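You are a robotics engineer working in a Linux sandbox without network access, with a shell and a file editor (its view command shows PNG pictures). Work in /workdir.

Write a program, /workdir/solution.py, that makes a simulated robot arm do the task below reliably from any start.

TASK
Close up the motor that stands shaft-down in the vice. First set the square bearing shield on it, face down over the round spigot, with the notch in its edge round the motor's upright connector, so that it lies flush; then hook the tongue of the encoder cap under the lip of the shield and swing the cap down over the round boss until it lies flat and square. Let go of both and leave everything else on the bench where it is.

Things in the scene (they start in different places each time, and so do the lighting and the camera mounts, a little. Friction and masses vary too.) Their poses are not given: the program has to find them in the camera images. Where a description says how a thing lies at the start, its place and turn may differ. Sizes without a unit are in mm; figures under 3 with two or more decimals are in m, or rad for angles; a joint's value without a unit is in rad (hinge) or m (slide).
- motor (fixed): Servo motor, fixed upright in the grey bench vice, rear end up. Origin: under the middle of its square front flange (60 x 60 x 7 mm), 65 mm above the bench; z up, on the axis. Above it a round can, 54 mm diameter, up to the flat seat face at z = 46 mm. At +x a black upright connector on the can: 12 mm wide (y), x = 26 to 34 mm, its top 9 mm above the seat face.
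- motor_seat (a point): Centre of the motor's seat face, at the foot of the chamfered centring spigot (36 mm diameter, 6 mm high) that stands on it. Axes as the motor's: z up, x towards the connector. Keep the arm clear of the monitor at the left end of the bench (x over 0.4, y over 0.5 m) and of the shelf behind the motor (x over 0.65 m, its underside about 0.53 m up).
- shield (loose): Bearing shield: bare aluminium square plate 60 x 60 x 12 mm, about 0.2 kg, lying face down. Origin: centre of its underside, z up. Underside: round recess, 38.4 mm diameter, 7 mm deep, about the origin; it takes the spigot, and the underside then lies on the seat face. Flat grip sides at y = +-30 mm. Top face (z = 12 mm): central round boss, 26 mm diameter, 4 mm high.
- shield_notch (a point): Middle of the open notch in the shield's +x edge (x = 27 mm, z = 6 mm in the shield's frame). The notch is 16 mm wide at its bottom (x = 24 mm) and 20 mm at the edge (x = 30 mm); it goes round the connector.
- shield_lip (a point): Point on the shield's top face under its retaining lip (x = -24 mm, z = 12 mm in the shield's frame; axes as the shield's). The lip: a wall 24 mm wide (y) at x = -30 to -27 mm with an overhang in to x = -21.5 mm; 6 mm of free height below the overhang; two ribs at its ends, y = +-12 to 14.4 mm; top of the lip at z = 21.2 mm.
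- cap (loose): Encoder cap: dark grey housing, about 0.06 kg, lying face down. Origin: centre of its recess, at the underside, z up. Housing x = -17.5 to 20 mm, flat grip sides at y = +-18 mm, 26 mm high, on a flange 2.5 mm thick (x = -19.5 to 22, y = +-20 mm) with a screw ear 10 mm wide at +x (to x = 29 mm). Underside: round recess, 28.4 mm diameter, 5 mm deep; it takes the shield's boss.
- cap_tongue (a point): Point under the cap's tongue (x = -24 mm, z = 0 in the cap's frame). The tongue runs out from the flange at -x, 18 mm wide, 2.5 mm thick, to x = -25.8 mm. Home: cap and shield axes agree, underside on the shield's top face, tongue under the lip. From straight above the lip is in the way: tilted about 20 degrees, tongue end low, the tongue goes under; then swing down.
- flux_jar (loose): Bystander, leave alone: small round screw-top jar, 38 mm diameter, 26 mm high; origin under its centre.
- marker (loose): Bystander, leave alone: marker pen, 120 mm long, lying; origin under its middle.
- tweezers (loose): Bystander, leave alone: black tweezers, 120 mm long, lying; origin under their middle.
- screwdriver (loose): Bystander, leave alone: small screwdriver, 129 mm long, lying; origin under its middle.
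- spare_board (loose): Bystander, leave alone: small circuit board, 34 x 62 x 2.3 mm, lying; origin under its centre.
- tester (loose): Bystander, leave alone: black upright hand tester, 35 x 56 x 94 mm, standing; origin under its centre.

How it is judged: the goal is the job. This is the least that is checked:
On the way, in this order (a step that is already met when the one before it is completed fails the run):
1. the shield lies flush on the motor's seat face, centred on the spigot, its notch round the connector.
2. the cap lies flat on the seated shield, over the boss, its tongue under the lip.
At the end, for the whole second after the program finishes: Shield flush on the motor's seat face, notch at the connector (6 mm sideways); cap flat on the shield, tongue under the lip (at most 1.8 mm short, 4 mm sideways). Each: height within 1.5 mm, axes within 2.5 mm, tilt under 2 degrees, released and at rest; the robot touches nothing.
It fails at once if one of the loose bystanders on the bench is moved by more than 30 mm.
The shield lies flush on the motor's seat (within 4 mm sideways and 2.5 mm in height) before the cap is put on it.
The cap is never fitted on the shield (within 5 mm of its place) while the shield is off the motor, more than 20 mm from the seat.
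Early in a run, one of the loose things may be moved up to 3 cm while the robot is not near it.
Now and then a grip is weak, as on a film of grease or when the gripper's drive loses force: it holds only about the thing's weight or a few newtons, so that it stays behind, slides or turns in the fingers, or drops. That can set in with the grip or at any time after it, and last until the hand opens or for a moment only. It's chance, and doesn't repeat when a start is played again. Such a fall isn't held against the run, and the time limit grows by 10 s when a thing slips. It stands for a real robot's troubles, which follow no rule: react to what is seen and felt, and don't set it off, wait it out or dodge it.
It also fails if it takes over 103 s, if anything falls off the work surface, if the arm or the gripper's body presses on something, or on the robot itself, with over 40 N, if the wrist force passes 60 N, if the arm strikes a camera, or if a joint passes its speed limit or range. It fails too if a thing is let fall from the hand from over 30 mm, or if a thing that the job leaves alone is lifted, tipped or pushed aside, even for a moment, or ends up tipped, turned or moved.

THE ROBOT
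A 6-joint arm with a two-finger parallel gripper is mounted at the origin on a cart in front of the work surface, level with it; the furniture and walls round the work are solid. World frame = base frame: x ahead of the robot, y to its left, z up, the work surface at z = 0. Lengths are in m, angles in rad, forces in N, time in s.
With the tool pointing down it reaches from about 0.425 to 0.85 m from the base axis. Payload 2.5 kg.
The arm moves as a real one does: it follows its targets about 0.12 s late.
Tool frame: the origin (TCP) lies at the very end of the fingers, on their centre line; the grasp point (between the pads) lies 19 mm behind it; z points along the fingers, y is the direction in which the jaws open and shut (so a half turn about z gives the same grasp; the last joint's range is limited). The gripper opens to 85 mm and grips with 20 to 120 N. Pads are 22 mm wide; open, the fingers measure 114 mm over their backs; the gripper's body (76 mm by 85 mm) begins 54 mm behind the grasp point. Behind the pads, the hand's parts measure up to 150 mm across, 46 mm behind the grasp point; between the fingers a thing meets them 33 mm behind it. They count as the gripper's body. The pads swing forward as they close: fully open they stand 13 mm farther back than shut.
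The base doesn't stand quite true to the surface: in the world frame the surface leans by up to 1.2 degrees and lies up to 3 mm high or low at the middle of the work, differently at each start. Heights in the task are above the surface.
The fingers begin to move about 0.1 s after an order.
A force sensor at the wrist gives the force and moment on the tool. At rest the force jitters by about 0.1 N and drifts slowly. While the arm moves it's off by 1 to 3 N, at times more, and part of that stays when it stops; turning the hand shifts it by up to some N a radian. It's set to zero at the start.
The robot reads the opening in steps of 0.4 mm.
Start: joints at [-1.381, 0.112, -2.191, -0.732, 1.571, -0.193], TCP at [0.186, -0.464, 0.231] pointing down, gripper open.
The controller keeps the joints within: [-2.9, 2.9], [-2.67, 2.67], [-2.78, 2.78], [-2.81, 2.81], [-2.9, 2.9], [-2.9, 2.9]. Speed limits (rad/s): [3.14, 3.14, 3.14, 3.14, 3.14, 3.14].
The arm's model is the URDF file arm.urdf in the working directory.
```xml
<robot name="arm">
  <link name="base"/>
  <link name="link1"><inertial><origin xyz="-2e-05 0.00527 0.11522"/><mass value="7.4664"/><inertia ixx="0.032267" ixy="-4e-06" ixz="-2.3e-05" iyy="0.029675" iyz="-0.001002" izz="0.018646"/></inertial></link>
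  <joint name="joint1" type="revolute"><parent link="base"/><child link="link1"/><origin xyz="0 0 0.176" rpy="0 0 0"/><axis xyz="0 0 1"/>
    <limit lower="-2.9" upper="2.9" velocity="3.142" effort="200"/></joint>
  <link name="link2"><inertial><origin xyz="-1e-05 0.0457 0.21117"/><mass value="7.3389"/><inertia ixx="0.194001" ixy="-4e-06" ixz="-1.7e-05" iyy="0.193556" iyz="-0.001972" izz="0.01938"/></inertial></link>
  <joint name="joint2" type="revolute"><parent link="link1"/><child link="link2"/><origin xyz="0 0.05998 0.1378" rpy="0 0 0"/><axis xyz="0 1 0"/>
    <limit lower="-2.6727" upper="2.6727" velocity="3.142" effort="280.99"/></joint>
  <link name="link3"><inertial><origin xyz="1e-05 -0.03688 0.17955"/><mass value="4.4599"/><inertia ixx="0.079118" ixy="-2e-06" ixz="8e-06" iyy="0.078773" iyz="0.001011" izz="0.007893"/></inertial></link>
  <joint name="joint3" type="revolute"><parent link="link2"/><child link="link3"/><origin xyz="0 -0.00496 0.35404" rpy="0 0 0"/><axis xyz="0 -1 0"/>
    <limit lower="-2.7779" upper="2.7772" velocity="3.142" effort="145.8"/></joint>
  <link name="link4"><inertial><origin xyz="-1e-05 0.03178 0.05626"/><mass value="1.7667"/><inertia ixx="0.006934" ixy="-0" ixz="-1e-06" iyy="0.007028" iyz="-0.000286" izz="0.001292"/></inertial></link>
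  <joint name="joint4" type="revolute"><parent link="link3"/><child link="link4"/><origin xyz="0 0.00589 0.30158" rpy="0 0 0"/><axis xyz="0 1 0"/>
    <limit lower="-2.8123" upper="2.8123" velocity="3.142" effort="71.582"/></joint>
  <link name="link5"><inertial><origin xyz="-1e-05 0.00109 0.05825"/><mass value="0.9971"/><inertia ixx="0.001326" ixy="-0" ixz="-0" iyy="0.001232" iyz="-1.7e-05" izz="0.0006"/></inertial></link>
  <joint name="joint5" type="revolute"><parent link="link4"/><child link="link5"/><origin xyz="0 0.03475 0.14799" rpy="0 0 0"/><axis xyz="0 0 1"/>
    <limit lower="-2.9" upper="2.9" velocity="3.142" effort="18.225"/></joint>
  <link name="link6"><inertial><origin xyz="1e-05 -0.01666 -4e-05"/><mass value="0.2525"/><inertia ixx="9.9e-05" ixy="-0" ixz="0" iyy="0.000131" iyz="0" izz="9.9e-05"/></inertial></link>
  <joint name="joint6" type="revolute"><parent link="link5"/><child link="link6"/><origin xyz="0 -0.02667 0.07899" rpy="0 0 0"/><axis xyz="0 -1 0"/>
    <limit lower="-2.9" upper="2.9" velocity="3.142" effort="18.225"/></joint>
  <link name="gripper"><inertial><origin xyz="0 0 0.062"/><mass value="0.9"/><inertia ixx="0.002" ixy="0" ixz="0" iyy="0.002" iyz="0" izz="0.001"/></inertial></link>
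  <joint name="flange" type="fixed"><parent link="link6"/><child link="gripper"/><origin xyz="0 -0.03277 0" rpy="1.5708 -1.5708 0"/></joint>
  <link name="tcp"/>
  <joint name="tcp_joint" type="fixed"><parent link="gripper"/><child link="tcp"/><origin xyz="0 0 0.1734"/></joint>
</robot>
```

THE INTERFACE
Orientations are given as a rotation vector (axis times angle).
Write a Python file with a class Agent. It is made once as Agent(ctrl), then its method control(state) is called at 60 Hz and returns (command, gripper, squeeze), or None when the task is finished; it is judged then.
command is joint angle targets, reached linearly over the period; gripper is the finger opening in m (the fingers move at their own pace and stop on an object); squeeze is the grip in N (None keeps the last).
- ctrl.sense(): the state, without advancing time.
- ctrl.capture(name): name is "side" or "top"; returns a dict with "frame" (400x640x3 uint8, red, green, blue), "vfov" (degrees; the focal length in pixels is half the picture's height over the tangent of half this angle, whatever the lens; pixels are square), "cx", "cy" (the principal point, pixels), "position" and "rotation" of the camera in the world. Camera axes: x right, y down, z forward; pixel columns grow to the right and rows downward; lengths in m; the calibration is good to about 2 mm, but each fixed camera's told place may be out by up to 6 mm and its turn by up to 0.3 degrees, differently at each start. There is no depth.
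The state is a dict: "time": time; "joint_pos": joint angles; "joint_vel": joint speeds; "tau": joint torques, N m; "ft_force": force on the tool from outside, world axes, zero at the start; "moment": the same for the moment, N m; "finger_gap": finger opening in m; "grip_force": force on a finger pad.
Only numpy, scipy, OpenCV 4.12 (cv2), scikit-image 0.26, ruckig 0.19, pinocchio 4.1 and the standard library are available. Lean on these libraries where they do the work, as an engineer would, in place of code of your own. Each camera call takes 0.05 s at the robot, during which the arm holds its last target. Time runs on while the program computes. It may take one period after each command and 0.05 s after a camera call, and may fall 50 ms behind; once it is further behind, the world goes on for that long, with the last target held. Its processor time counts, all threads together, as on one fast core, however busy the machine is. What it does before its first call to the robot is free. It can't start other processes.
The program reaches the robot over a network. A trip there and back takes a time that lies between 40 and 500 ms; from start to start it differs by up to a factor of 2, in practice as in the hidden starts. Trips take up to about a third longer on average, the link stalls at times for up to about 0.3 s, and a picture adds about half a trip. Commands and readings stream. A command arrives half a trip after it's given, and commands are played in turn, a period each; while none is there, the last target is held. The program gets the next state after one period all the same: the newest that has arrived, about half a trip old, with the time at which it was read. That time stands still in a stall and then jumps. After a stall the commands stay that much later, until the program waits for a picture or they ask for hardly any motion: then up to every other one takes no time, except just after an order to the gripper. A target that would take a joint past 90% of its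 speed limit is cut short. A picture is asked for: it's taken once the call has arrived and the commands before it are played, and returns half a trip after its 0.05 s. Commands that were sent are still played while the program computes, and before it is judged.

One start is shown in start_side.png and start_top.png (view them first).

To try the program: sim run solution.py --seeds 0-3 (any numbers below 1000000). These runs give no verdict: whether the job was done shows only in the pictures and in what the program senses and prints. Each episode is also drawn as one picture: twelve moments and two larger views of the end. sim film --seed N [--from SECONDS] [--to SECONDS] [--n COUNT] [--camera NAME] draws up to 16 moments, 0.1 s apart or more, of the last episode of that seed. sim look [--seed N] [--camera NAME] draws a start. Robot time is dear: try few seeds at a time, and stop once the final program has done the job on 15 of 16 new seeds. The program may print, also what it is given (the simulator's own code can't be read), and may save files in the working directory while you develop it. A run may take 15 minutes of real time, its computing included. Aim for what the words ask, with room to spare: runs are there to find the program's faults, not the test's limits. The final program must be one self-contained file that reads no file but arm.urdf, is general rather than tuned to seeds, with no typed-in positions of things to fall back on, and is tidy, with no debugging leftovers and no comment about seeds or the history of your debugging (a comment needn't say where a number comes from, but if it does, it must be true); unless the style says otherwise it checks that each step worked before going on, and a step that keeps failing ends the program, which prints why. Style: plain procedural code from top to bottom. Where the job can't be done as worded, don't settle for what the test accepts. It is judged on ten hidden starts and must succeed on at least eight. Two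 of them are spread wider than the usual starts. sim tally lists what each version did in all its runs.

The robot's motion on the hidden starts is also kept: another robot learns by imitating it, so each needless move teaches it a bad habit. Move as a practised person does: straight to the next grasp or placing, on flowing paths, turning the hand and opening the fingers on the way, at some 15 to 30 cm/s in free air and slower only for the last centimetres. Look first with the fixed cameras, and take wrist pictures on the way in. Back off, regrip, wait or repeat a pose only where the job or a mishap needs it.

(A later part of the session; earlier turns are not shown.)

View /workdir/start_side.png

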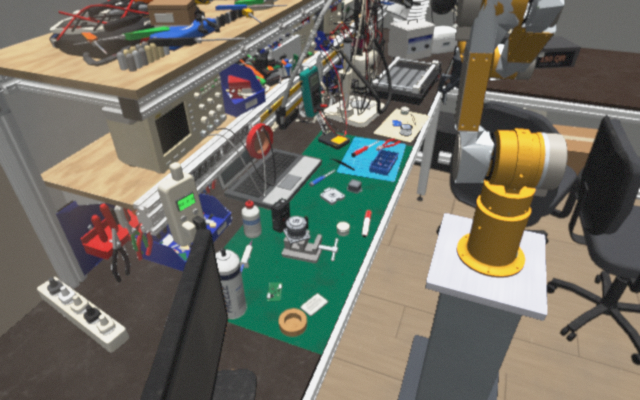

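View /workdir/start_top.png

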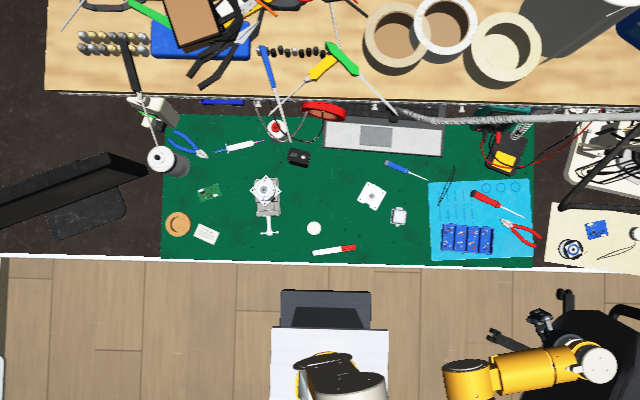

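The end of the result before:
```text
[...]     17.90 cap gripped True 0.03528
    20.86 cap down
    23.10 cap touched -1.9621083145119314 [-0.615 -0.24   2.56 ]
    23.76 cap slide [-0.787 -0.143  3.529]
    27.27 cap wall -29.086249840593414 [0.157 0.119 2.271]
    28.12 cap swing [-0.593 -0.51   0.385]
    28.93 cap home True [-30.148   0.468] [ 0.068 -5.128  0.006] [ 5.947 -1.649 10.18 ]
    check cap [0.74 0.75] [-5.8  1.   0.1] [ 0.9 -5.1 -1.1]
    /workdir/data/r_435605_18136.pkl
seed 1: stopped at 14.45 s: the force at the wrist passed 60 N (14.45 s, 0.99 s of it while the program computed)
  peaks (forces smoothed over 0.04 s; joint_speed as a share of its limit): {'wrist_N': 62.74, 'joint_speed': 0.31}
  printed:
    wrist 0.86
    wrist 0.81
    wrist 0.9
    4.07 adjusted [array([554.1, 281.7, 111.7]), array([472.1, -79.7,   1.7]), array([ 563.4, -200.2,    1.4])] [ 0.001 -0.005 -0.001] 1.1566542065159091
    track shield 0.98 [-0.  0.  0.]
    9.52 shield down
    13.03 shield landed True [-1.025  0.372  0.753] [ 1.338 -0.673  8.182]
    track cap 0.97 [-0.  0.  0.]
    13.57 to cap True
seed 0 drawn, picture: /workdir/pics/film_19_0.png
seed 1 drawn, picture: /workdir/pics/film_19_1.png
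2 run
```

View /workdir/pics/film_19_0.png

```bash
cd /workdir; sim film --seed 1 --from 13 --to 14.45 --n 12; cat > lg.py <<'E'
import pickle,sys,glob,os
exec(open('part1.py').read()+open('part2.py').read())
np.set_printoptions(precision=2, suppress=True, linewidth=200)
fn=sorted(glob.glob('data/r_%s*'%sys.argv[1]),key=os.path.getmtime)[-1]
P,L,Mk=pickle.load(open(fn,'rb')); Mk=dict(Mk)
a,b,k=float(sys.argv[2]),float(sys.argv[3]),int(sys.argv[4])
for i,(st,r) in enumerate(L):
    if a<=st['time']<=b and (i%k==0 or i in Mk): print('%.2f'%st['time'],hand_at(r[0]).translation*1000,hand_at(st['joint_pos']).translation*1000,st['ft_force'],st['moment'],'%.1f %.1f %.0f'%(r[1]*1000,st['finger_gap']*1000,st['grip_force']),Mk.get(i,''))
E
python3 lg.py 4356 4 31 8
```

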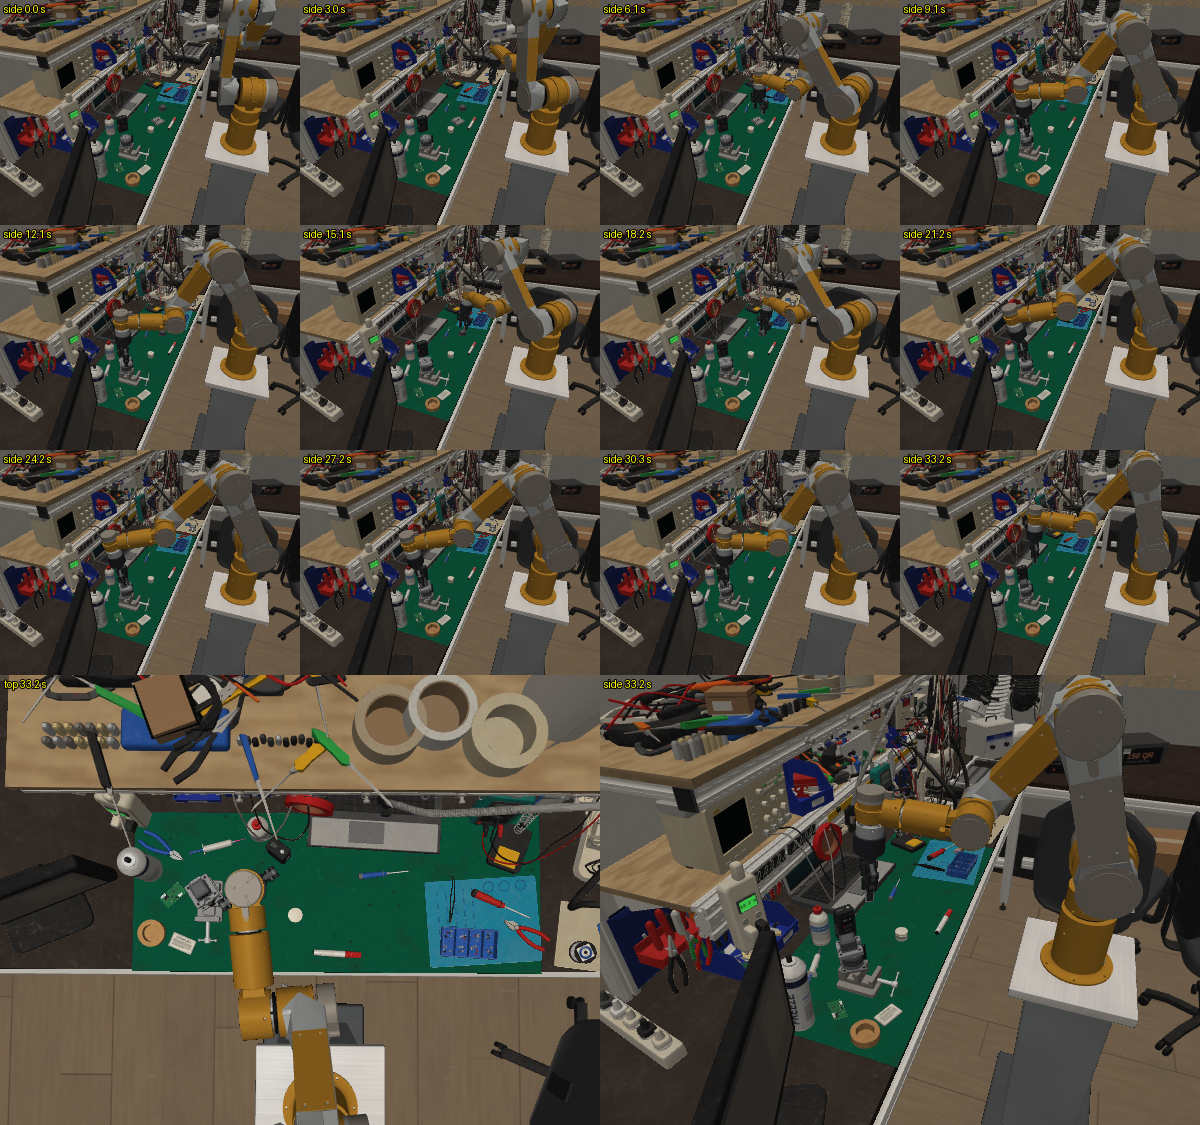

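```text
picture: /workdir/pics/part_0_1.png
4.02 [ 460.05 -157.65   68.78] [ 443.15 -177.03   79.75] [-1.31 -0.06  0.16] [0.   0.02 0.01] 70.0 69.8 0 
4.16 [ 464.5  -152.7    66.16] [ 453.22 -165.54   73.28] [-0.82 -2.1  -0.39] [-0.01  0.02  0.02] 70.0 69.8 0 
4.28 [ 466.32 -150.67   65.09] [ 459.7  -158.2    69.18] [-0.93 -0.95 -0.42] [-0.02  0.03  0.02] 70.0 69.8 0 
4.42 [ 466.47 -150.51   65.  ] [ 464.12 -153.2    66.43] [-1.22 -0.56 -0.2 ] [-0.01  0.03  0.02] 70.0 69.8 0 
4.54 [ 466.47 -150.51   65.  ] [ 466.01 -151.08   65.32] [-0.98 -0.9  -0.01] [-0.03  0.03  0.01] 70.0 69.8 0 
4.61 [ 466.47 -150.5    65.  ] [ 466.29 -150.8    65.17] [-1.27 -0.99  0.03] [-0.03  0.03  0.02] 70.0 69.8 0 adjusted
5.22 [ 466.45 -150.09   65.  ] [ 466.47 -150.53   65.02] [-1.27 -1.09 -0.14] [-0.03  0.04  0.01] 70.0 69.8 0 
5.37 [ 466.3  -145.21   64.98] [ 466.47 -150.5    65.01] [-1.   -1.23  0.06] [-0.04  0.05  0.01] 70.0 69.8 0 
5.50 [ 465.85 -130.82   64.72] [ 466.8  -149.98   65.17] [-1.57 -1.66 -0.47] [-0.05  0.04  0.02] 70.0 69.8 0 
5.62 [ 465.09 -106.67   63.37] [ 466.85 -145.19   65.04] [-1.27 -1.49 -0.18] [-0.08  0.03  0.01] 70.0 69.8 0 
5.75 [464.18 -77.81  59.11] [ 465.88 -131.75   64.09] [-0.87 -2.21  0.16] [-0.08  0.03  0.01] 70.0 69.8 0 
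5.90 [463.36 -51.72  48.63] [ 465.78 -105.34   63.74] [-1.16 -2.71  1.24] [-0.06  0.05  0.02] 70.0 69.8 0 
6.03 [462.94 -38.4   30.67] [465.4  -77.06  59.73] [-0.65 -1.    0.59] [-0.01  0.02  0.01] 70.0 69.8 0 
6.15 [462.86 -35.77  14.36] [465.08 -54.5   50.97] [-1.2  -0.07  1.04] [0.04 0.04 0.01] 70.0 69.8 0 
6.30 [462.85 -35.52   4.03] [463.27 -38.34  31.04] [-2.06 -1.06 -0.24] [0.04 0.05 0.01] 70.0 69.8 0 
6.43 [462.85 -35.52  -0.14] [462.73 -35.    14.71] [-1.45 -1.   -0.68] [-0.03  0.03  0.  ] 70.0 69.8 0 
6.56 [462.85 -35.52  -0.46] [462.63 -34.59   4.81] [-1.84 -1.73 -0.71] [-0.03  0.05  0.02] 50.0 69.8 0 
6.69 [462.85 -35.52  -0.46] [462.83 -34.65   0.48] [-0.7  -0.78 -0.19] [-0.02  0.03  0.02] 50.0 69.8 0 
6.82 [462.85 -35.52  -0.46] [463.24 -34.76   0.16] [-1.   -0.88 -0.34] [-0.02  0.03  0.02] 50.0 64.1 0 
6.96 [462.85 -35.52  -0.04] [463.92 -35.15   0.68] [-1.18 -0.69  3.91] [0.06 0.15 0.01] 50.0 58.7 46 
7.09 [462.85 -35.51   4.84] [463.93 -35.19   0.66] [-2.35  0.48  7.46] [0.34 0.43 0.01] 50.0 58.7 46 
7.23 [462.88 -35.37  19.24] [463.86 -35.28   0.7 ] [-0.31 -0.12  1.82] [ 0.1 -0.  -0. ] 50.0 58.7 46 
7.36 [463.18 -33.69  44.22] [461.92 -35.04   3.76] [-0.96 -0.97 -2.43] [-0.02  0.06  0.01] 50.0 58.7 45 
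7.49 [464.73 -25.09  76.76] [462.04 -35.12  18.12] [-1.24 -0.49 -1.69] [-0.02  0.04  0.01] 50.0 58.7 45 
7.62 [468.57  -3.84 106.71] [462.32 -33.98  42.43] [-1.65 -1.35 -3.37] [-0.07  0.04  0.01] 50.0 58.7 45 
7.77 [474.02  26.38 127.73] [464.59 -24.62  76.62] [-1.2  -1.6  -1.17] [-0.12 -0.    0.01] 50.0 58.7 45 
7.88 [480.16  60.43 141.64] [467.35  -6.49 102.69] [-1.23 -1.19 -0.09] [-0.09  0.06  0.02] 50.0 58.7 45 
8.03 [486.59  96.03 150.77] [473.16  26.54 127.03] [-1.19 -1.97 -1.64] [-0.06  0.03  0.02] 50.0 58.7 45 
8.17 [493.14 132.34 156.44] [478.75  60.31 140.6 ] [-2.38 -1.16 -0.9 ] [-0.04  0.04  0.02] 50.0 58.7 45 
8.29 [499.75 168.96 159.22] [484.43  93.42 148.92] [-0.25 -1.12 -1.91] [-0.03  0.04  0.01] 50.0 58.7 45 
8.43 [506.1  204.17 159.16] [491.71 131.76 156.07] [-1.88 -1.75 -1.05] [-0.03  0.03  0.02] 50.0 58.7 45 
8.55 [511.45 233.81 156.37] [497.27 163.57 158.38] [-0.97 -1.34 -1.82] [-0.02  0.05  0.01] 50.0 58.7 45 
8.68 [515.6 256.8 150.9] [503.55 198.64 158.44] [-1.06 -1.08 -2.27] [0.01 0.03 0.01] 50.0 58.7 45 
8.82 [518.3  271.74 141.92] [509.13 230.47 155.43] [-1.04 -0.1  -2.75] [0.01 0.03 0.01] 50.0 58.7 45 
8.97 [519.09 276.15 131.45] [513.44 254.92 149.42] [-1.44 -1.21 -0.37] [0.02 0.01 0.01] 50.0 58.7 45 
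9.09 [519.13 276.36 126.08] [515.83 268.99 140.54] [-1.64 -0.34 -1.18] [0.06 0.03 0.01] 50.0 58.7 45 
9.23 [519.13 276.36 125.39] [517.49 274.58 130.09] [-1.32 -0.37 -2.32] [0.01 0.03 0.01] 50.0 58.7 45 
9.37 [519.13 276.36 125.39] [518.19 275.33 125.37] [-0.67 -0.71 -2.18] [-0.02  0.03  0.01] 50.0 58.7 45 
9.43 [519.13 276.36 125.23] [518.61 275.58 125.17] [-1.19 -0.71 -1.7 ] [-0.02  0.05  0.01] 50.0 58.7 45 shield down
9.45 [519.13 276.36 124.66] [518.78 275.68 125.26] [-1.16 -0.73 -1.77] [-0.02  0.05  0.01] 50.0 58.7 45 
9.62 [519.13 276.36 124.08] [519.24 276.17 125.78] [-0.97 -0.76 -1.44] [-0.03  0.05  0.01] 50.0 58.7 45 
9.76 [519.13 276.36 123.67] [519.27 276.32 125.12] [-1.06 -1.11 -1.63] [-0.03  0.04  0.02] 50.0 58.7 45 
9.90 [519.13 276.36 123.02] [519.28 276.4  124.3 ] [-1.26 -0.73 -1.51] [-0.03  0.04  0.01] 50.0 58.7 45 
10.03 [519.13 276.36 122.46] [519.41 276.45 123.97] [-1.14 -0.76 -1.64] [-0.02  0.04  0.01] 50.0 58.7 45 
10.17 [519.13 276.36 121.95] [519.5  276.5  123.41] [-1.29 -0.55 -1.36] [-0.02  0.04  0.01] 50.0 58.7 45 
10.30 [519.13 276.36 121.42] [519.6  276.53 122.91] [-0.94 -1.03 -1.3 ] [-0.02  0.04  0.02] 50.0 58.7 45 
10.42 [519.13 276.36 120.87] [519.39 276.47 122.28] [-1.23 -0.73 -1.27] [-0.02  0.05  0.01] 50.0 58.7 45 
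10.56 [519.13 276.36 120.26] [519.25 276.41 121.6 ] [-1.28 -0.52 -1.39] [-0.02  0.05  0.01] 50.0 58.7 45 
10.70 [519.13 276.36 119.66] [519.21 276.41 121.  ] [-0.71 -0.68 -1.37] [-0.02  0.04  0.01] 50.0 58.7 45 
10.83 [519.13 276.36 119.05] [519.16 276.38 120.34] [-1.25 -0.8  -1.36] [-0.01  0.05  0.01] 50.0 58.7 45 
10.96 [519.13 276.36 118.43] [519.14 276.37 119.75] [-0.99 -0.64 -1.75] [-0.02  0.05  0.01] 50.0 58.7 45 
11.08 [519.13 276.36 117.83] [519.15 276.32 119.17] [-1.1  -0.96 -1.96] [-0.02  0.05  0.01] 50.0 58.7 45 
11.23 [519.13 276.36 117.21] [519.16 276.31 118.49] [-1.18 -0.48 -1.82] [-0.03  0.04  0.02] 50.0 58.7 45 
11.34 [519.13 276.36 116.61] [519.14 276.32 118.  ] [-1.4  -0.55 -1.99] [-0.02  0.05  0.01] 50.0 58.7 45 
11.49 [519.13 276.36 115.99] [519.15 276.33 117.32] [-1.42 -0.66 -1.85] [-0.02  0.05  0.02] 50.0 58.7 45 
11.62 [519.13 276.36 115.37] [519.14 276.31 116.68] [-1.38 -0.68 -1.33] [-0.01  0.05  0.02] 50.0 58.7 45 
11.77 [519.13 276.36 114.75] [519.16 276.32 116.06] [-1.1  -0.92 -1.64] [-0.02  0.04  0.01] 50.0 58.7 45 
11.89 [519.13 276.36 114.16] [519.15 276.31 115.47] [-0.5  -1.02 -1.87] [-0.01  0.04  0.01] 50.0 58.7 45 
12.03 [519.13 276.36 113.63] [519.48 276.46 115.3 ] [-1.45 -1.18  0.23] [-0.03  0.16  0.02] 50.0 58.7 46 
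12.16 [519.13 276.36 113.32] [519.9  276.64 115.27] [-1.88 -0.86  3.47] [-0.03  0.32  0.03] 50.0 58.7 46 
12.26 [519.16 276.37 113.26] [520.19 276.78 115.26] [-2.32 -1.05  6.47] [-0.02  0.47  0.04] 50.0 58.7 46 shield landed
12.30 [519.41 276.47 113.72] [520.27 276.81 115.24] [-2.77 -1.08  6.93] [-0.03  0.5   0.04] 50.0 58.7 46 
12.43 [520.19 276.78 115.26] [520.51 276.91 115.25] [-4.04 -1.56  9.26] [-0.09  0.77  0.04] 70.0 58.7 46 
12.68 [520.19 276.78 115.26] [519.65 276.48 113.93] [-1.45 -1.   -0.82] [-0.02  0.06  0.02] 70.0 64.4 0 to cap
12.79 [520.19 276.73 115.92] [520.25 276.73 114.83] [-0.3  -0.06  1.08] [ 0.   -0.01  0.01] 70.0 69.8 0 
12.93 [519.9  273.54 120.64] [520.08 276.66 114.61] [-0.85 -0.62  0.54] [-0.01  0.02  0.01] 70.0 69.8 0 
13.07 [518.59 259.34 127.09] [519.5  276.42 115.31] [-0.59 -0.46 -0.33] [-0.01  0.04  0.01] 70.0 69.8 0 
13.18 [516.24 233.69 132.55] [519.84 274.45 120.48] [-1.09  0.44  0.19] [0.04 0.04 0.01] 70.0 69.8 0 
13.32 [513.1  199.5  136.37] [518.71 259.7  127.5 ] [-0.67 -0.44  0.03] [0.03 0.05 0.02] 70.0 69.8 0 
13.46 [509.7  162.45 138.3 ] [515.89 233.83 132.28] [-1.23  0.32  0.75] [0.01 0.05 0.02] 70.0 69.8 0 
13.59 [506.29 125.28 138.62] [513.36 200.34 136.7 ] [-0.83 -0.41 -0.82] [-0.    0.03  0.02] 46.0 69.8 0 
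13.72 [502.88  88.12 137.55] [510.15 163.58 138.9 ] [-2.17 -0.26 -0.1 ] [-0.02  0.05  0.01] 46.0 69.8 0 
13.86 [499.47  51.02 135.12] [506.81 126.43 139.39] [-1.94 -0.63 -0.16] [-0.04  0.05  0.  ] 46.0 53.3 0 
13.97 [496.08  14.05 131.21] [503.88  93.93 138.67] [-2.47 -0.73  2.28] [-0.06  0.08  0.01] 46.0 46.1 0 
14.13 [492.71 -22.69 125.55] [499.91  49.81 136.22] [-1.55 -0.67 -0.55] [-0.07  0.1   0.02] 46.0 46.1 0 
14.27 [489.37 -59.02 117.64] [497.12  12.73 133.43] [-1.37 -2.09 -0.38] [-0.09  0.1   0.01] 46.0 46.1 0 
14.40 [486.12 -94.5  106.58] [493.78 -24.12 127.75] [-0.41 -2.09 -0.26] [-0.1   0.1   0.01] 46.0 46.1 0 
14.53 [ 483.09 -127.47   90.89] [490.33 -60.48 119.74] [-0.32 -0.63  0.82] [-0.13  0.09  0.01] 46.0 46.1 0 
14.66 [ 480.83 -152.14   70.72] [486.7  -93.52 108.93] [-1.87 -1.32  0.14] [-0.13  0.1   0.01] 46.0 46.1 0 
14.79 [ 479.62 -165.29   48.66] [ 483.96 -126.61   93.75] [-1.13 -1.74  0.71] [-0.17  0.12  0.  ] 46.0 46.1 0 
14.93 [ 479.23 -169.57   29.55] [ 481.58 -152.99   72.57] [-1.17 -1.94 -0.24] [-0.18  0.12  0.01] 46.0 46.1 0 
15.07 [ 479.16 -170.34   16.17] [ 480.14 -166.14   50.51] [-1.36 -1.15  0.23] [-0.19  0.12  0.01] 46.0 46.1 0 
15.18 [ 479.15 -170.4     8.98] [ 479.5  -170.31   33.34] [-0.97 -0.51 -0.44] [-0.16  0.12  0.01] 46.0 46.1 0 
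15.32 [ 479.15 -170.4     7.36] [ 479.32 -171.43   18.41] [-1.61 -0.77 -0.95] [-0.14  0.12  0.01] 46.0 46.1 0 
15.45 [ 479.15 -170.4     7.35] [ 479.37 -171.37   11.06] [-0.69 -0.52 -0.21] [-0.14  0.11  0.02] 26.0 46.1 0 
16.13 [ 479.15 -170.4     7.35] [ 479.38 -170.66    7.51] [-0.98 -1.43  1.13] [-0.16  0.1   0.  ] 26.0 35.6 12 
16.27 [ 479.15 -170.4     7.35] [ 479.39 -170.62    7.51] [-0.97 -1.4   1.29] [-0.17  0.11  0.  ] 26.0 35.6 12 
16.40 [ 479.15 -170.4     7.35] [ 479.39 -170.59    7.5 ] [-1.12 -1.51  1.07] [-0.18  0.11  0.01] 26.0 35.6 12 
16.54 [ 479.15 -170.4     7.35] [ 479.39 -170.6     7.49] [-1.08 -1.55  1.16] [-0.17  0.11  0.02] 26.0 35.6 12 
16.68 [ 479.15 -170.4     7.35] [ 479.38 -170.6     7.49] [-0.94 -1.43  1.24] [-0.18  0.11  0.01] 26.0 35.6 12 
16.82 [ 479.15 -170.4     7.35] [ 479.39 -170.57    7.5 ] [-0.83 -1.31  1.03] [-0.18  0.11  0.01] 26.0 35.6 12 
16.95 [ 479.15 -170.4     7.35] [ 479.3  -170.44    7.44] [-0.55 -1.4   1.24] [-0.14  0.05  0.  ] 26.0 35.6 12 
17.08 [ 479.15 -170.4     7.35] [ 479.27 -170.44    7.44] [-0.51 -1.36  1.39] [-0.14  0.04  0.01] 26.0 35.6 12 
17.21 [ 479.15 -170.4     7.35] [ 479.26 -170.42    7.44] [-0.45 -1.32  1.1 ] [-0.15  0.06  0.  ] 26.0 35.6 12 
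17.32 [ 479.15 -170.4     7.35] [ 479.24 -170.4     7.41] [-0.66 -1.42  0.93] [-0.15  0.05  0.  ] 46.0 35.6 12 
17.47 [ 479.15 -170.4     7.35] [ 479.25 -170.41    7.43] [-0.55 -1.64  1.27] [-0.16  0.05 -0.  ] 46.0 35.6 12 
17.61 [ 479.15 -170.4     7.35] [ 478.94 -170.22    7.13] [-1.39 -0.53 -0.53] [-0.14  0.13  0.02] 26.0 42.8 0 
17.74 [ 479.15 -170.4     7.35] [ 478.91 -170.21    7.15] [-1.59 -0.97 -0.33] [-0.15  0.14  0.02] 26.0 46.1 0 
17.88 [ 479.15 -170.4     7.35] [ 478.94 -170.22    7.17] [-1.17 -0.83 -0.57] [-0.14  0.12  0.02] 26.0 38.9 0 
17.90 [ 479.15 -170.4     7.35] [ 479.04 -170.26    7.29] [-6.08 -0.32 13.03] [0.38 0.75 0.13] 26.0 35.3 25 cap gripped
18.00 [ 479.15 -170.4     8.34] [ 479.07 -170.35    7.37] [-1.18 -1.26  0.37] [-0.16  0.14  0.02] 26.0 35.3 32 
18.15 [ 479.15 -170.38   15.25] [ 479.11 -170.33    7.37] [-0.95 -1.16  2.24] [-0.07  0.15  0.02] 26.0 35.3 32 
18.27 [ 479.19 -169.98   32.31] [ 478.21 -169.77    7.42] [-0.91 -1.18 -1.35] [-0.18  0.13  0.02] 26.0 35.3 32 
18.42 [ 479.48 -166.48   59.66] [ 477.82 -169.5    15.48] [-1.62 -0.87 -1.08] [-0.18  0.13  0.02] 26.0 35.3 32 
18.55 [ 480.61 -153.03   91.95] [ 478.01 -168.94   33.62] [-1.84 -1.07 -1.18] [-0.2   0.14  0.02] 26.0 35.3 32 
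18.68 [ 482.74 -127.67  118.99] [ 478.73 -164.6    61.64] [-1.84 -1.55 -1.4 ] [-0.22  0.15  0.02] 26.0 35.3 32 
18.82 [485.4  -95.97 138.42] [ 480.64 -150.28   93.9 ] [-1.48  0.01 -0.25] [-0.22  0.13  0.02] 26.0 35.3 32 
18.94 [488.29 -61.53 152.45] [ 482.76 -126.37  119.06] [-0.72 -1.01 -0.27] [-0.17  0.11  0.01] 26.0 35.3 32 
19.07 [491.29 -25.81 162.84] [485.07 -95.51 138.05] [-1.8  -1.69 -1.18] [-0.12  0.08  0.01] 26.0 35.3 32 
19.21 [494.34  10.58 170.6 ] [486.16 -61.84 150.36] [-1.83 -1.2   0.11] [-0.1   0.09  0.01] 26.0 35.3 32 
19.32 [497.43  47.34 176.31] [488.7  -30.91 159.72] [-1.03 -1.71 -1.13] [-0.06  0.06  0.01] 26.0 35.3 32 
19.48 [500.53  84.33 180.31] [491.83   9.8  168.51] [-1.95 -1.32 -1.11] [-0.02  0.03  0.01] 26.0 35.3 32 
19.60 [503.65 121.45 182.75] [494.54  44.05 173.84] [-0.49 -0.51 -1.41] [-0.    0.01  0.01] 26.0 35.3 32 
19.74 [506.77 158.64 183.6 ] [498.13  83.14 179.38] [-1.91 -0.96 -0.16] [ 0.04 -0.03  0.02] 26.0 35.3 32 
19.88 [509.8  194.75 182.65] [501.02 119.98 181.78] [-2.27 -1.83 -1.52] [ 0.05 -0.04  0.01] 26.0 35.3 32 
20.02 [512.39 225.58 179.83] [504.29 159.16 182.59] [-1.25 -0.53 -1.47] [ 0.07 -0.07  0.01] 26.0 35.3 32 
20.13 [514.43 249.88 175.1 ] [506.91 190.08 181.7 ] [-0.34 -1.35 -0.59] [ 0.09 -0.09  0.01] 26.0 35.3 32 
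20.27 [515.86 266.86 167.78] [509.45 223.11 178.57] [-0.58 -1.23 -0.57] [ 0.1  -0.11  0.01] 26.0 35.3 32 
20.41 [516.44 273.76 157.85] [511.36 247.6  173.7 ] [-1.48  0.15 -0.69] [ 0.09 -0.08  0.  ] 26.0 35.3 32 
20.54 [516.48 274.27 151.69] [513.48 264.78 166.51] [-1.1   0.06 -0.06] [ 0.13 -0.1  -0.  ] 26.0 35.3 32 
20.68 [516.48 274.27 150.64] [514.91 272.38 156.55] [-0.86 -0.71 -1.33] [ 0.1  -0.09  0.  ] 26.0 35.3 32 
20.81 [516.48 274.27 150.64] [516.44 273.57 152.05] [-1.55 -0.82 -0.53] [ 0.08 -0.1   0.01] 26.0 35.3 32 
20.86 [516.48 274.27 150.57] [516.59 273.69 151.31] [-1.06 -1.08 -0.49] [ 0.07 -0.1   0.01] 26.0 35.3 32 cap down
20.94 [516.48 274.27 150.18] [516.69 273.84 151.  ] [-1.38 -1.04 -0.73] [ 0.08 -0.09  0.01] 26.0 35.3 32 
21.07 [516.48 274.27 149.83] [516.85 274.12 151.19] [-1.05 -0.71 -0.59] [ 0.07 -0.08  0.01] 26.0 35.3 32 
21.22 [516.48 274.27 149.47] [516.62 274.19 150.38] [-0.75 -0.87 -0.12] [ 0.08 -0.09  0.01] 26.0 35.3 32 
21.35 [516.49 274.28 148.95] [516.55 274.24 149.9 ] [-1.28 -0.72 -0.3 ] [ 0.08 -0.08  0.01] 26.0 35.3 32 
21.48 [516.49 274.28 148.51] [516.54 274.28 149.49] [-1.27 -0.43 -0.28] [ 0.08 -0.09  0.01] 26.0 35.3 32 
21.62 [516.49 274.28 148.01] [516.49 274.27 148.89] [-1.11 -0.47 -0.69] [ 0.07 -0.09  0.01] 26.0 35.3 32 
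21.75 [516.49 274.28 147.52] [516.49 274.27 148.46] [-1.06  0.02 -0.76] [ 0.09 -0.09  0.  ] 26.0 35.3 32 
21.88 [516.49 274.28 147.05] [516.51 274.28 147.98] [-1.08 -0.62 -0.08] [ 0.08 -0.08  0.01] 26.0 35.3 32 
21.99 [516.49 274.28 146.56] [516.47 274.28 147.55] [-1.03 -0.67 -0.37] [ 0.08 -0.09  0.01] 26.0 35.3 32 
22.14 [516.5  274.28 146.08] [516.51 274.28 147.04] [-0.88 -0.53 -0.39] [ 0.07 -0.09  0.  ] 26.0 35.3 32 
22.15 [516.5  274.28 145.7 ] [516.5  274.27 147.  ] [-1.36 -0.45 -0.63] [ 0.08 -0.09  0.02] 26.0 35.3 32 
22.41 [516.5  274.28 145.31] [516.46 274.26 146.23] [-0.92 -0.46 -0.52] [ 0.08 -0.09  0.01] 26.0 35.3 32 
22.54 [516.5  274.28 144.94] [516.56 274.31 146.22] [-0.91 -0.75 -0.48] [ 0.08 -0.09  0.01] 26.0 35.3 32 
22.68 [516.5  274.28 144.61] [516.49 274.28 145.78] [-1.14 -1.08 -0.7 ] [ 0.07 -0.1   0.02] 26.0 35.3 32 
22.82 [516.5  274.28 144.24] [516.62 274.33 145.41] [-0.73 -0.15 -0.31] [ 0.09 -0.09  0.  ] 26.0 35.3 32 
22.95 [516.5  274.28 143.92] [516.78 274.38 145.24] [-0.95 -0.34  0.75] [ 0.09 -0.1   0.01] 26.0 35.3 32 
23.07 [516.5  274.28 143.68] [516.9  274.43 145.08] [-0.72 -0.78  1.88] [ 0.1  -0.11  0.01] 26.0 35.3 32 
23.10 [516.5  274.28 143.71] [516.93 274.45 145.05] [-0.92 -0.37  1.94] [ 0.1  -0.1   0.02] 26.0 35.3 32 cap touched
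23.22 [516.5  274.28 145.25] [517.07 274.5  144.9 ] [-0.89 -0.18  2.99] [ 0.1  -0.1   0.01] 26.0 35.3 32 
23.34 [516.97 274.6  145.26] [517.21 274.57 144.75] [-0.53 -0.2   4.37] [ 0.11 -0.11  0.01] 26.0 35.3 33 
23.48 [518.54 275.68 144.54] [517.23 274.56 144.72] [-0.03 -0.19  4.4 ] [ 0.17 -0.24  0.01] 26.0 35.3 33 
23.61 [520.25 276.84 143.77] [516.99 274.46 144.68] [-0.16 -0.45  5.03] [ 0.08 -0.19  0.01] 26.0 35.3 33 
23.74 [521.05 277.39 143.4 ] [517.74 275.27 144.49] [-0.69 -0.46  2.81] [ 0.07 -0.13  0.01] 26.0 35.3 33 
23.76 [521.05 277.39 143.4 ] [517.97 275.44 144.42] [-0.72 -0.35  2.91] [ 0.08 -0.12  0.01] 26.0 35.3 32 cap slide
23.88 [521.08 277.41 143.4 ] [519.55 276.49 143.72] [-1.04 -0.63  3.65] [ 0.06 -0.05  0.01] 26.0 35.3 32 
24.01 [521.36 277.6  143.39] [520.83 277.18 143.5 ] [-2.34 -1.31  4.65] [-0.08  0.15  0.01] 26.0 35.3 33 
24.06 [521.74 277.86 143.38] [520.99 277.27 143.5 ] [-1.99 -1.34  4.27] [-0.09  0.16  0.01] 26.0 35.3 33 
24.06 [521.97 278.02 143.37] [520.99 277.27 143.5 ] [-1.99 -1.34  4.27] [-0.09  0.16  0.01] 26.0 35.3 33 
24.39 [522.24 278.2  143.36] [521.37 277.52 143.49] [-1.76 -1.56  4.83] [-0.13  0.14  0.01] 26.0 35.3 33 
24.54 [522.47 278.36 143.36] [521.63 277.69 143.48] [-2.01 -1.38  5.07] [-0.11  0.17  0.01] 26.0 35.3 33 
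24.68 [522.74 278.55 143.35] [521.92 277.92 143.47] [-1.84 -1.36  5.34] [-0.12  0.16  0.01] 26.0 35.3 33 
24.81 [523.02 278.73 143.34] [522.2  278.13 143.49] [-2.58 -1.24  5.37] [-0.13  0.18  0.01] 26.0 35.3 33 
24.94 [523.28 278.92 143.33] [522.44 278.3  143.47] [-2.24 -1.35  5.13] [-0.13  0.21  0.02] 26.0 35.3 33 
25.07 [523.53 279.09 143.33] [522.69 278.46 143.48] [-2.24 -1.36  5.43] [-0.14  0.22  0.01] 26.0 35.3 33 
25.22 [523.8  279.27 143.32] [522.97 278.67 143.46] [-2.56 -1.76  5.69] [-0.17  0.27  0.01] 26.0 35.3 33 
25.34 [524.04 279.44 143.31] [523.16 278.8  143.4 ] [-3.13 -1.67  5.81] [-0.22  0.36  0.02] 26.0 35.3 33 
25.48 [524.28 279.6  143.3 ] [523.39 278.95 143.36] [-3.12 -1.85  6.05] [-0.24  0.4   0.01] 26.0 35.3 33 
25.61 [524.5  279.75 143.3 ] [523.6  279.11 143.33] [-2.93 -2.08  5.94] [-0.24  0.4   0.01] 26.0 35.3 33 
25.73 [524.74 279.91 143.29] [523.83 279.26 143.27] [-3.1  -1.96  6.23] [-0.22  0.36  0.01] 26.0 35.3 33 
25.88 [524.98 280.07 143.28] [524.07 279.43 143.24] [-3.27 -1.8   6.27] [-0.25  0.41  0.01] 26.0 35.3 33 
26.00 [525.22 280.24 143.27] [524.35 279.65 143.23] [-1.67 -1.29  4.84] [-0.09  0.09  0.02] 26.0 35.3 33 
26.14 [525.48 280.42 143.27] [524.58 279.83 143.19] [-1.62 -1.4   4.46] [-0.09  0.09  0.02] 26.0 35.3 33 
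26.28 [525.72 280.58 143.26] [524.79 280.01 143.16] [-1.88 -1.18  4.18] [-0.07  0.08  0.02] 26.0 35.3 33 
26.41 [525.95 280.74 143.25] [525.   280.15 143.14] [-1.86 -1.41  3.83] [-0.06  0.08  0.01] 26.0 35.3 33 
26.55 [526.18 280.9  143.25] [525.26 280.31 143.11] [-1.84 -1.56  3.37] [-0.06  0.08  0.01] 26.0 35.3 33 
26.68 [526.42 281.06 143.24] [525.48 280.47 143.08] [-2.03 -1.21  3.23] [-0.04  0.06  0.02] 26.0 35.3 33 
26.81 [526.65 281.22 143.23] [525.71 280.64 143.07] [-1.53 -1.39  2.7 ] [-0.01 -0.01  0.01] 26.0 35.3 32 
26.92 [526.82 281.34 143.23] [525.87 280.76 143.05] [-1.63 -1.31  2.51] [-0.02  0.02  0.01] 26.0 35.3 32 
26.92 [526.82 281.34 143.23] [525.87 280.76 143.05] [-1.63 -1.31  2.51] [-0.02  0.02  0.01] 26.0 35.3 32 
27.20 [526.82 281.34 143.23] [526.33 281.07 142.99] [-1.77 -1.34  1.93] [-0.01  0.02  0.01] 26.0 35.3 32 
27.27 [526.8  281.32 143.23] [526.46 281.16 142.98] [-1.35 -1.1   1.65] [-0.01  0.02  0.01] 26.0 35.3 32 cap wall
27.34 [526.38 281.04 143.22] [526.57 281.28 142.99] [-1.2  -0.94  1.43] [ 0.   -0.01  0.02] 26.0 35.3 32 
27.48 [526.   280.78 143.11] [526.62 281.33 143.  ] [-1.51 -0.95  1.21] [ 0.01 -0.    0.01] 26.0 35.3 32 
27.61 [525.56 280.47 142.3 ] [526.62 281.32 142.99] [-1.31 -0.99  1.28] [ 0.01 -0.04  0.01] 26.0 35.3 32 
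27.74 [524.93 280.04 141.02] [526.36 281.36 142.78] [-0.35 -1.11  1.81] [-0.01 -0.21  0.02] 26.0 35.3 32 
27.88 [524.33 279.63 139.65] [525.67 281.47 142.06] [-0.53 -1.    1.86] [ 0.04 -0.2   0.01] 26.0 35.3 32 
28.02 [523.94 279.36 138.62] [524.99 281.07 140.75] [ 0.06 -0.35  1.68] [ 0.04 -0.19  0.01] 26.0 35.3 32 
28.12 [523.83 279.28 138.31] [524.08 280.65 139.95] [-1.08 -0.15 -0.23] [0.01 0.03 0.01] 26.0 35.3 32 cap swing
28.13 [523.82 279.28 138.27] [523.99 280.62 139.88] [-1.25 -0.21 -0.44] [-0.    0.03  0.01] 26.0 35.3 32 
28.27 [523.66 279.17 137.8 ] [523.29 280.12 138.75] [-1.55 -0.82 -0.18] [-0.02  0.02  0.01] 26.0 35.3 32 
28.39 [523.49 279.05 137.27] [523.28 280.04 138.54] [-0.93 -0.58 -0.61] [-0.03  0.06  0.01] 26.0 35.3 32 
28.42 [523.39 278.99 136.96] [523.41 280.08 138.63] [-1.5  -0.45 -0.24] [-0.03  0.07  0.01] 26.0 35.3 32 
28.68 [523.34 278.95 136.76] [523.96 279.88 138.82] [-4.87 -1.53  7.11] [-0.31  0.98  0.01] 26.0 35.3 33 
28.82 [523.32 278.94 136.71] [524.05 279.87 138.92] [-5.47 -2.2   5.86] [-0.43  1.14  0.01] 26.0 35.3 33 
28.93 [523.34 278.96 136.76] [524.14 279.85 139.02] [-7.16 -2.92  9.54] [-0.58  1.5   0.02] 26.0 35.3 33 cap home
28.94 [523.42 279.05 136.97] [524.15 279.85 139.03] [-7.16 -2.91 10.02] [-0.59  1.53  0.02] 26.0 35.3 33 
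29.07 [524.14 279.85 139.02] [524.25 279.82 139.14] [-8.78 -4.01 12.44] [-0.74  1.89  0.02] 46.0 35.3 34 
29.20 [524.14 279.85 139.02] [524.36 279.8  139.22] [-9.15 -4.24 12.83] [-0.74  1.88  0.03] 46.0 35.3 34 
29.35 [524.14 279.85 139.02] [524.39 279.84 139.21] [-8.71 -3.66 13.04] [-0.7   1.78  0.03] 46.0 35.3 34 
29.48 [524.14 279.85 139.02] [524.53 279.85 139.21] [-7.93 -3.31 11.34] [-0.58  1.6   0.03] 46.0 35.3 34 
29.61 [524.13 279.85 139.07] [524.09 279.53 138.22] [-1.22 -0.41 -1.11] [-0.08  0.11  0.01] 46.0 44.6 0 
29.74 [523.95 279.69 141.58] [523.89 279.49 138.03] [-0.58 -0.51 -0.35] [-0.06  0.09  0.01] 46.0 46.1 0 
29.88 [523.22 278.11 151.9 ] [524.02 279.68 138.51] [-1.   -0.19 -0.22] [-0.05  0.1   0.02] 46.0 46.1 0 
30.01 [522.09 269.8  170.83] [524.08 279.79 138.81] [-0.97 -0.56 -0.08] [-0.05  0.1   0.01] 46.0 46.1 0 
30.13 [521.54 248.76 188.58] [523.9  279.73 139.2 ] [-1.26 -0.53 -0.22] [-0.05  0.09  0.01] 46.0 46.1 0 
30.15 [521.91 221.34 197.4 ] [523.83 279.71 139.38] [-1.23 -0.72 -0.13] [-0.05  0.09  0.02] 46.0 46.1 0 
30.41 [522.65 196.98 200.  ] [522.45 276.6  158.31] [-0.28 -0.47 -0.72] [-0.02  0.1   0.01] 46.0 46.1 0 
30.55 [523.34 178.67 200.1 ] [522.7  263.02 180.39] [-1.15 -0.73  0.15] [-0.01  0.1   0.02] 46.0 46.1 0 
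30.67 [523.84 166.6  199.52] [522.98 242.28 194.01] [-1.59 -0.63  0.95] [-0.03  0.1   0.01] 46.0 46.1 0 
30.81 [524.1  160.75 199.09] [523.44 213.85 201.2 ] [-1.53 -0.72  0.36] [-0.07  0.1   0.01] 46.0 46.1 0 
30.93 [524.14 159.85 199.02] [523.81 192.6  202.5 ] [-1.31 -1.13  0.6 ] [-0.07  0.1   0.01] 46.0 46.1 0
```

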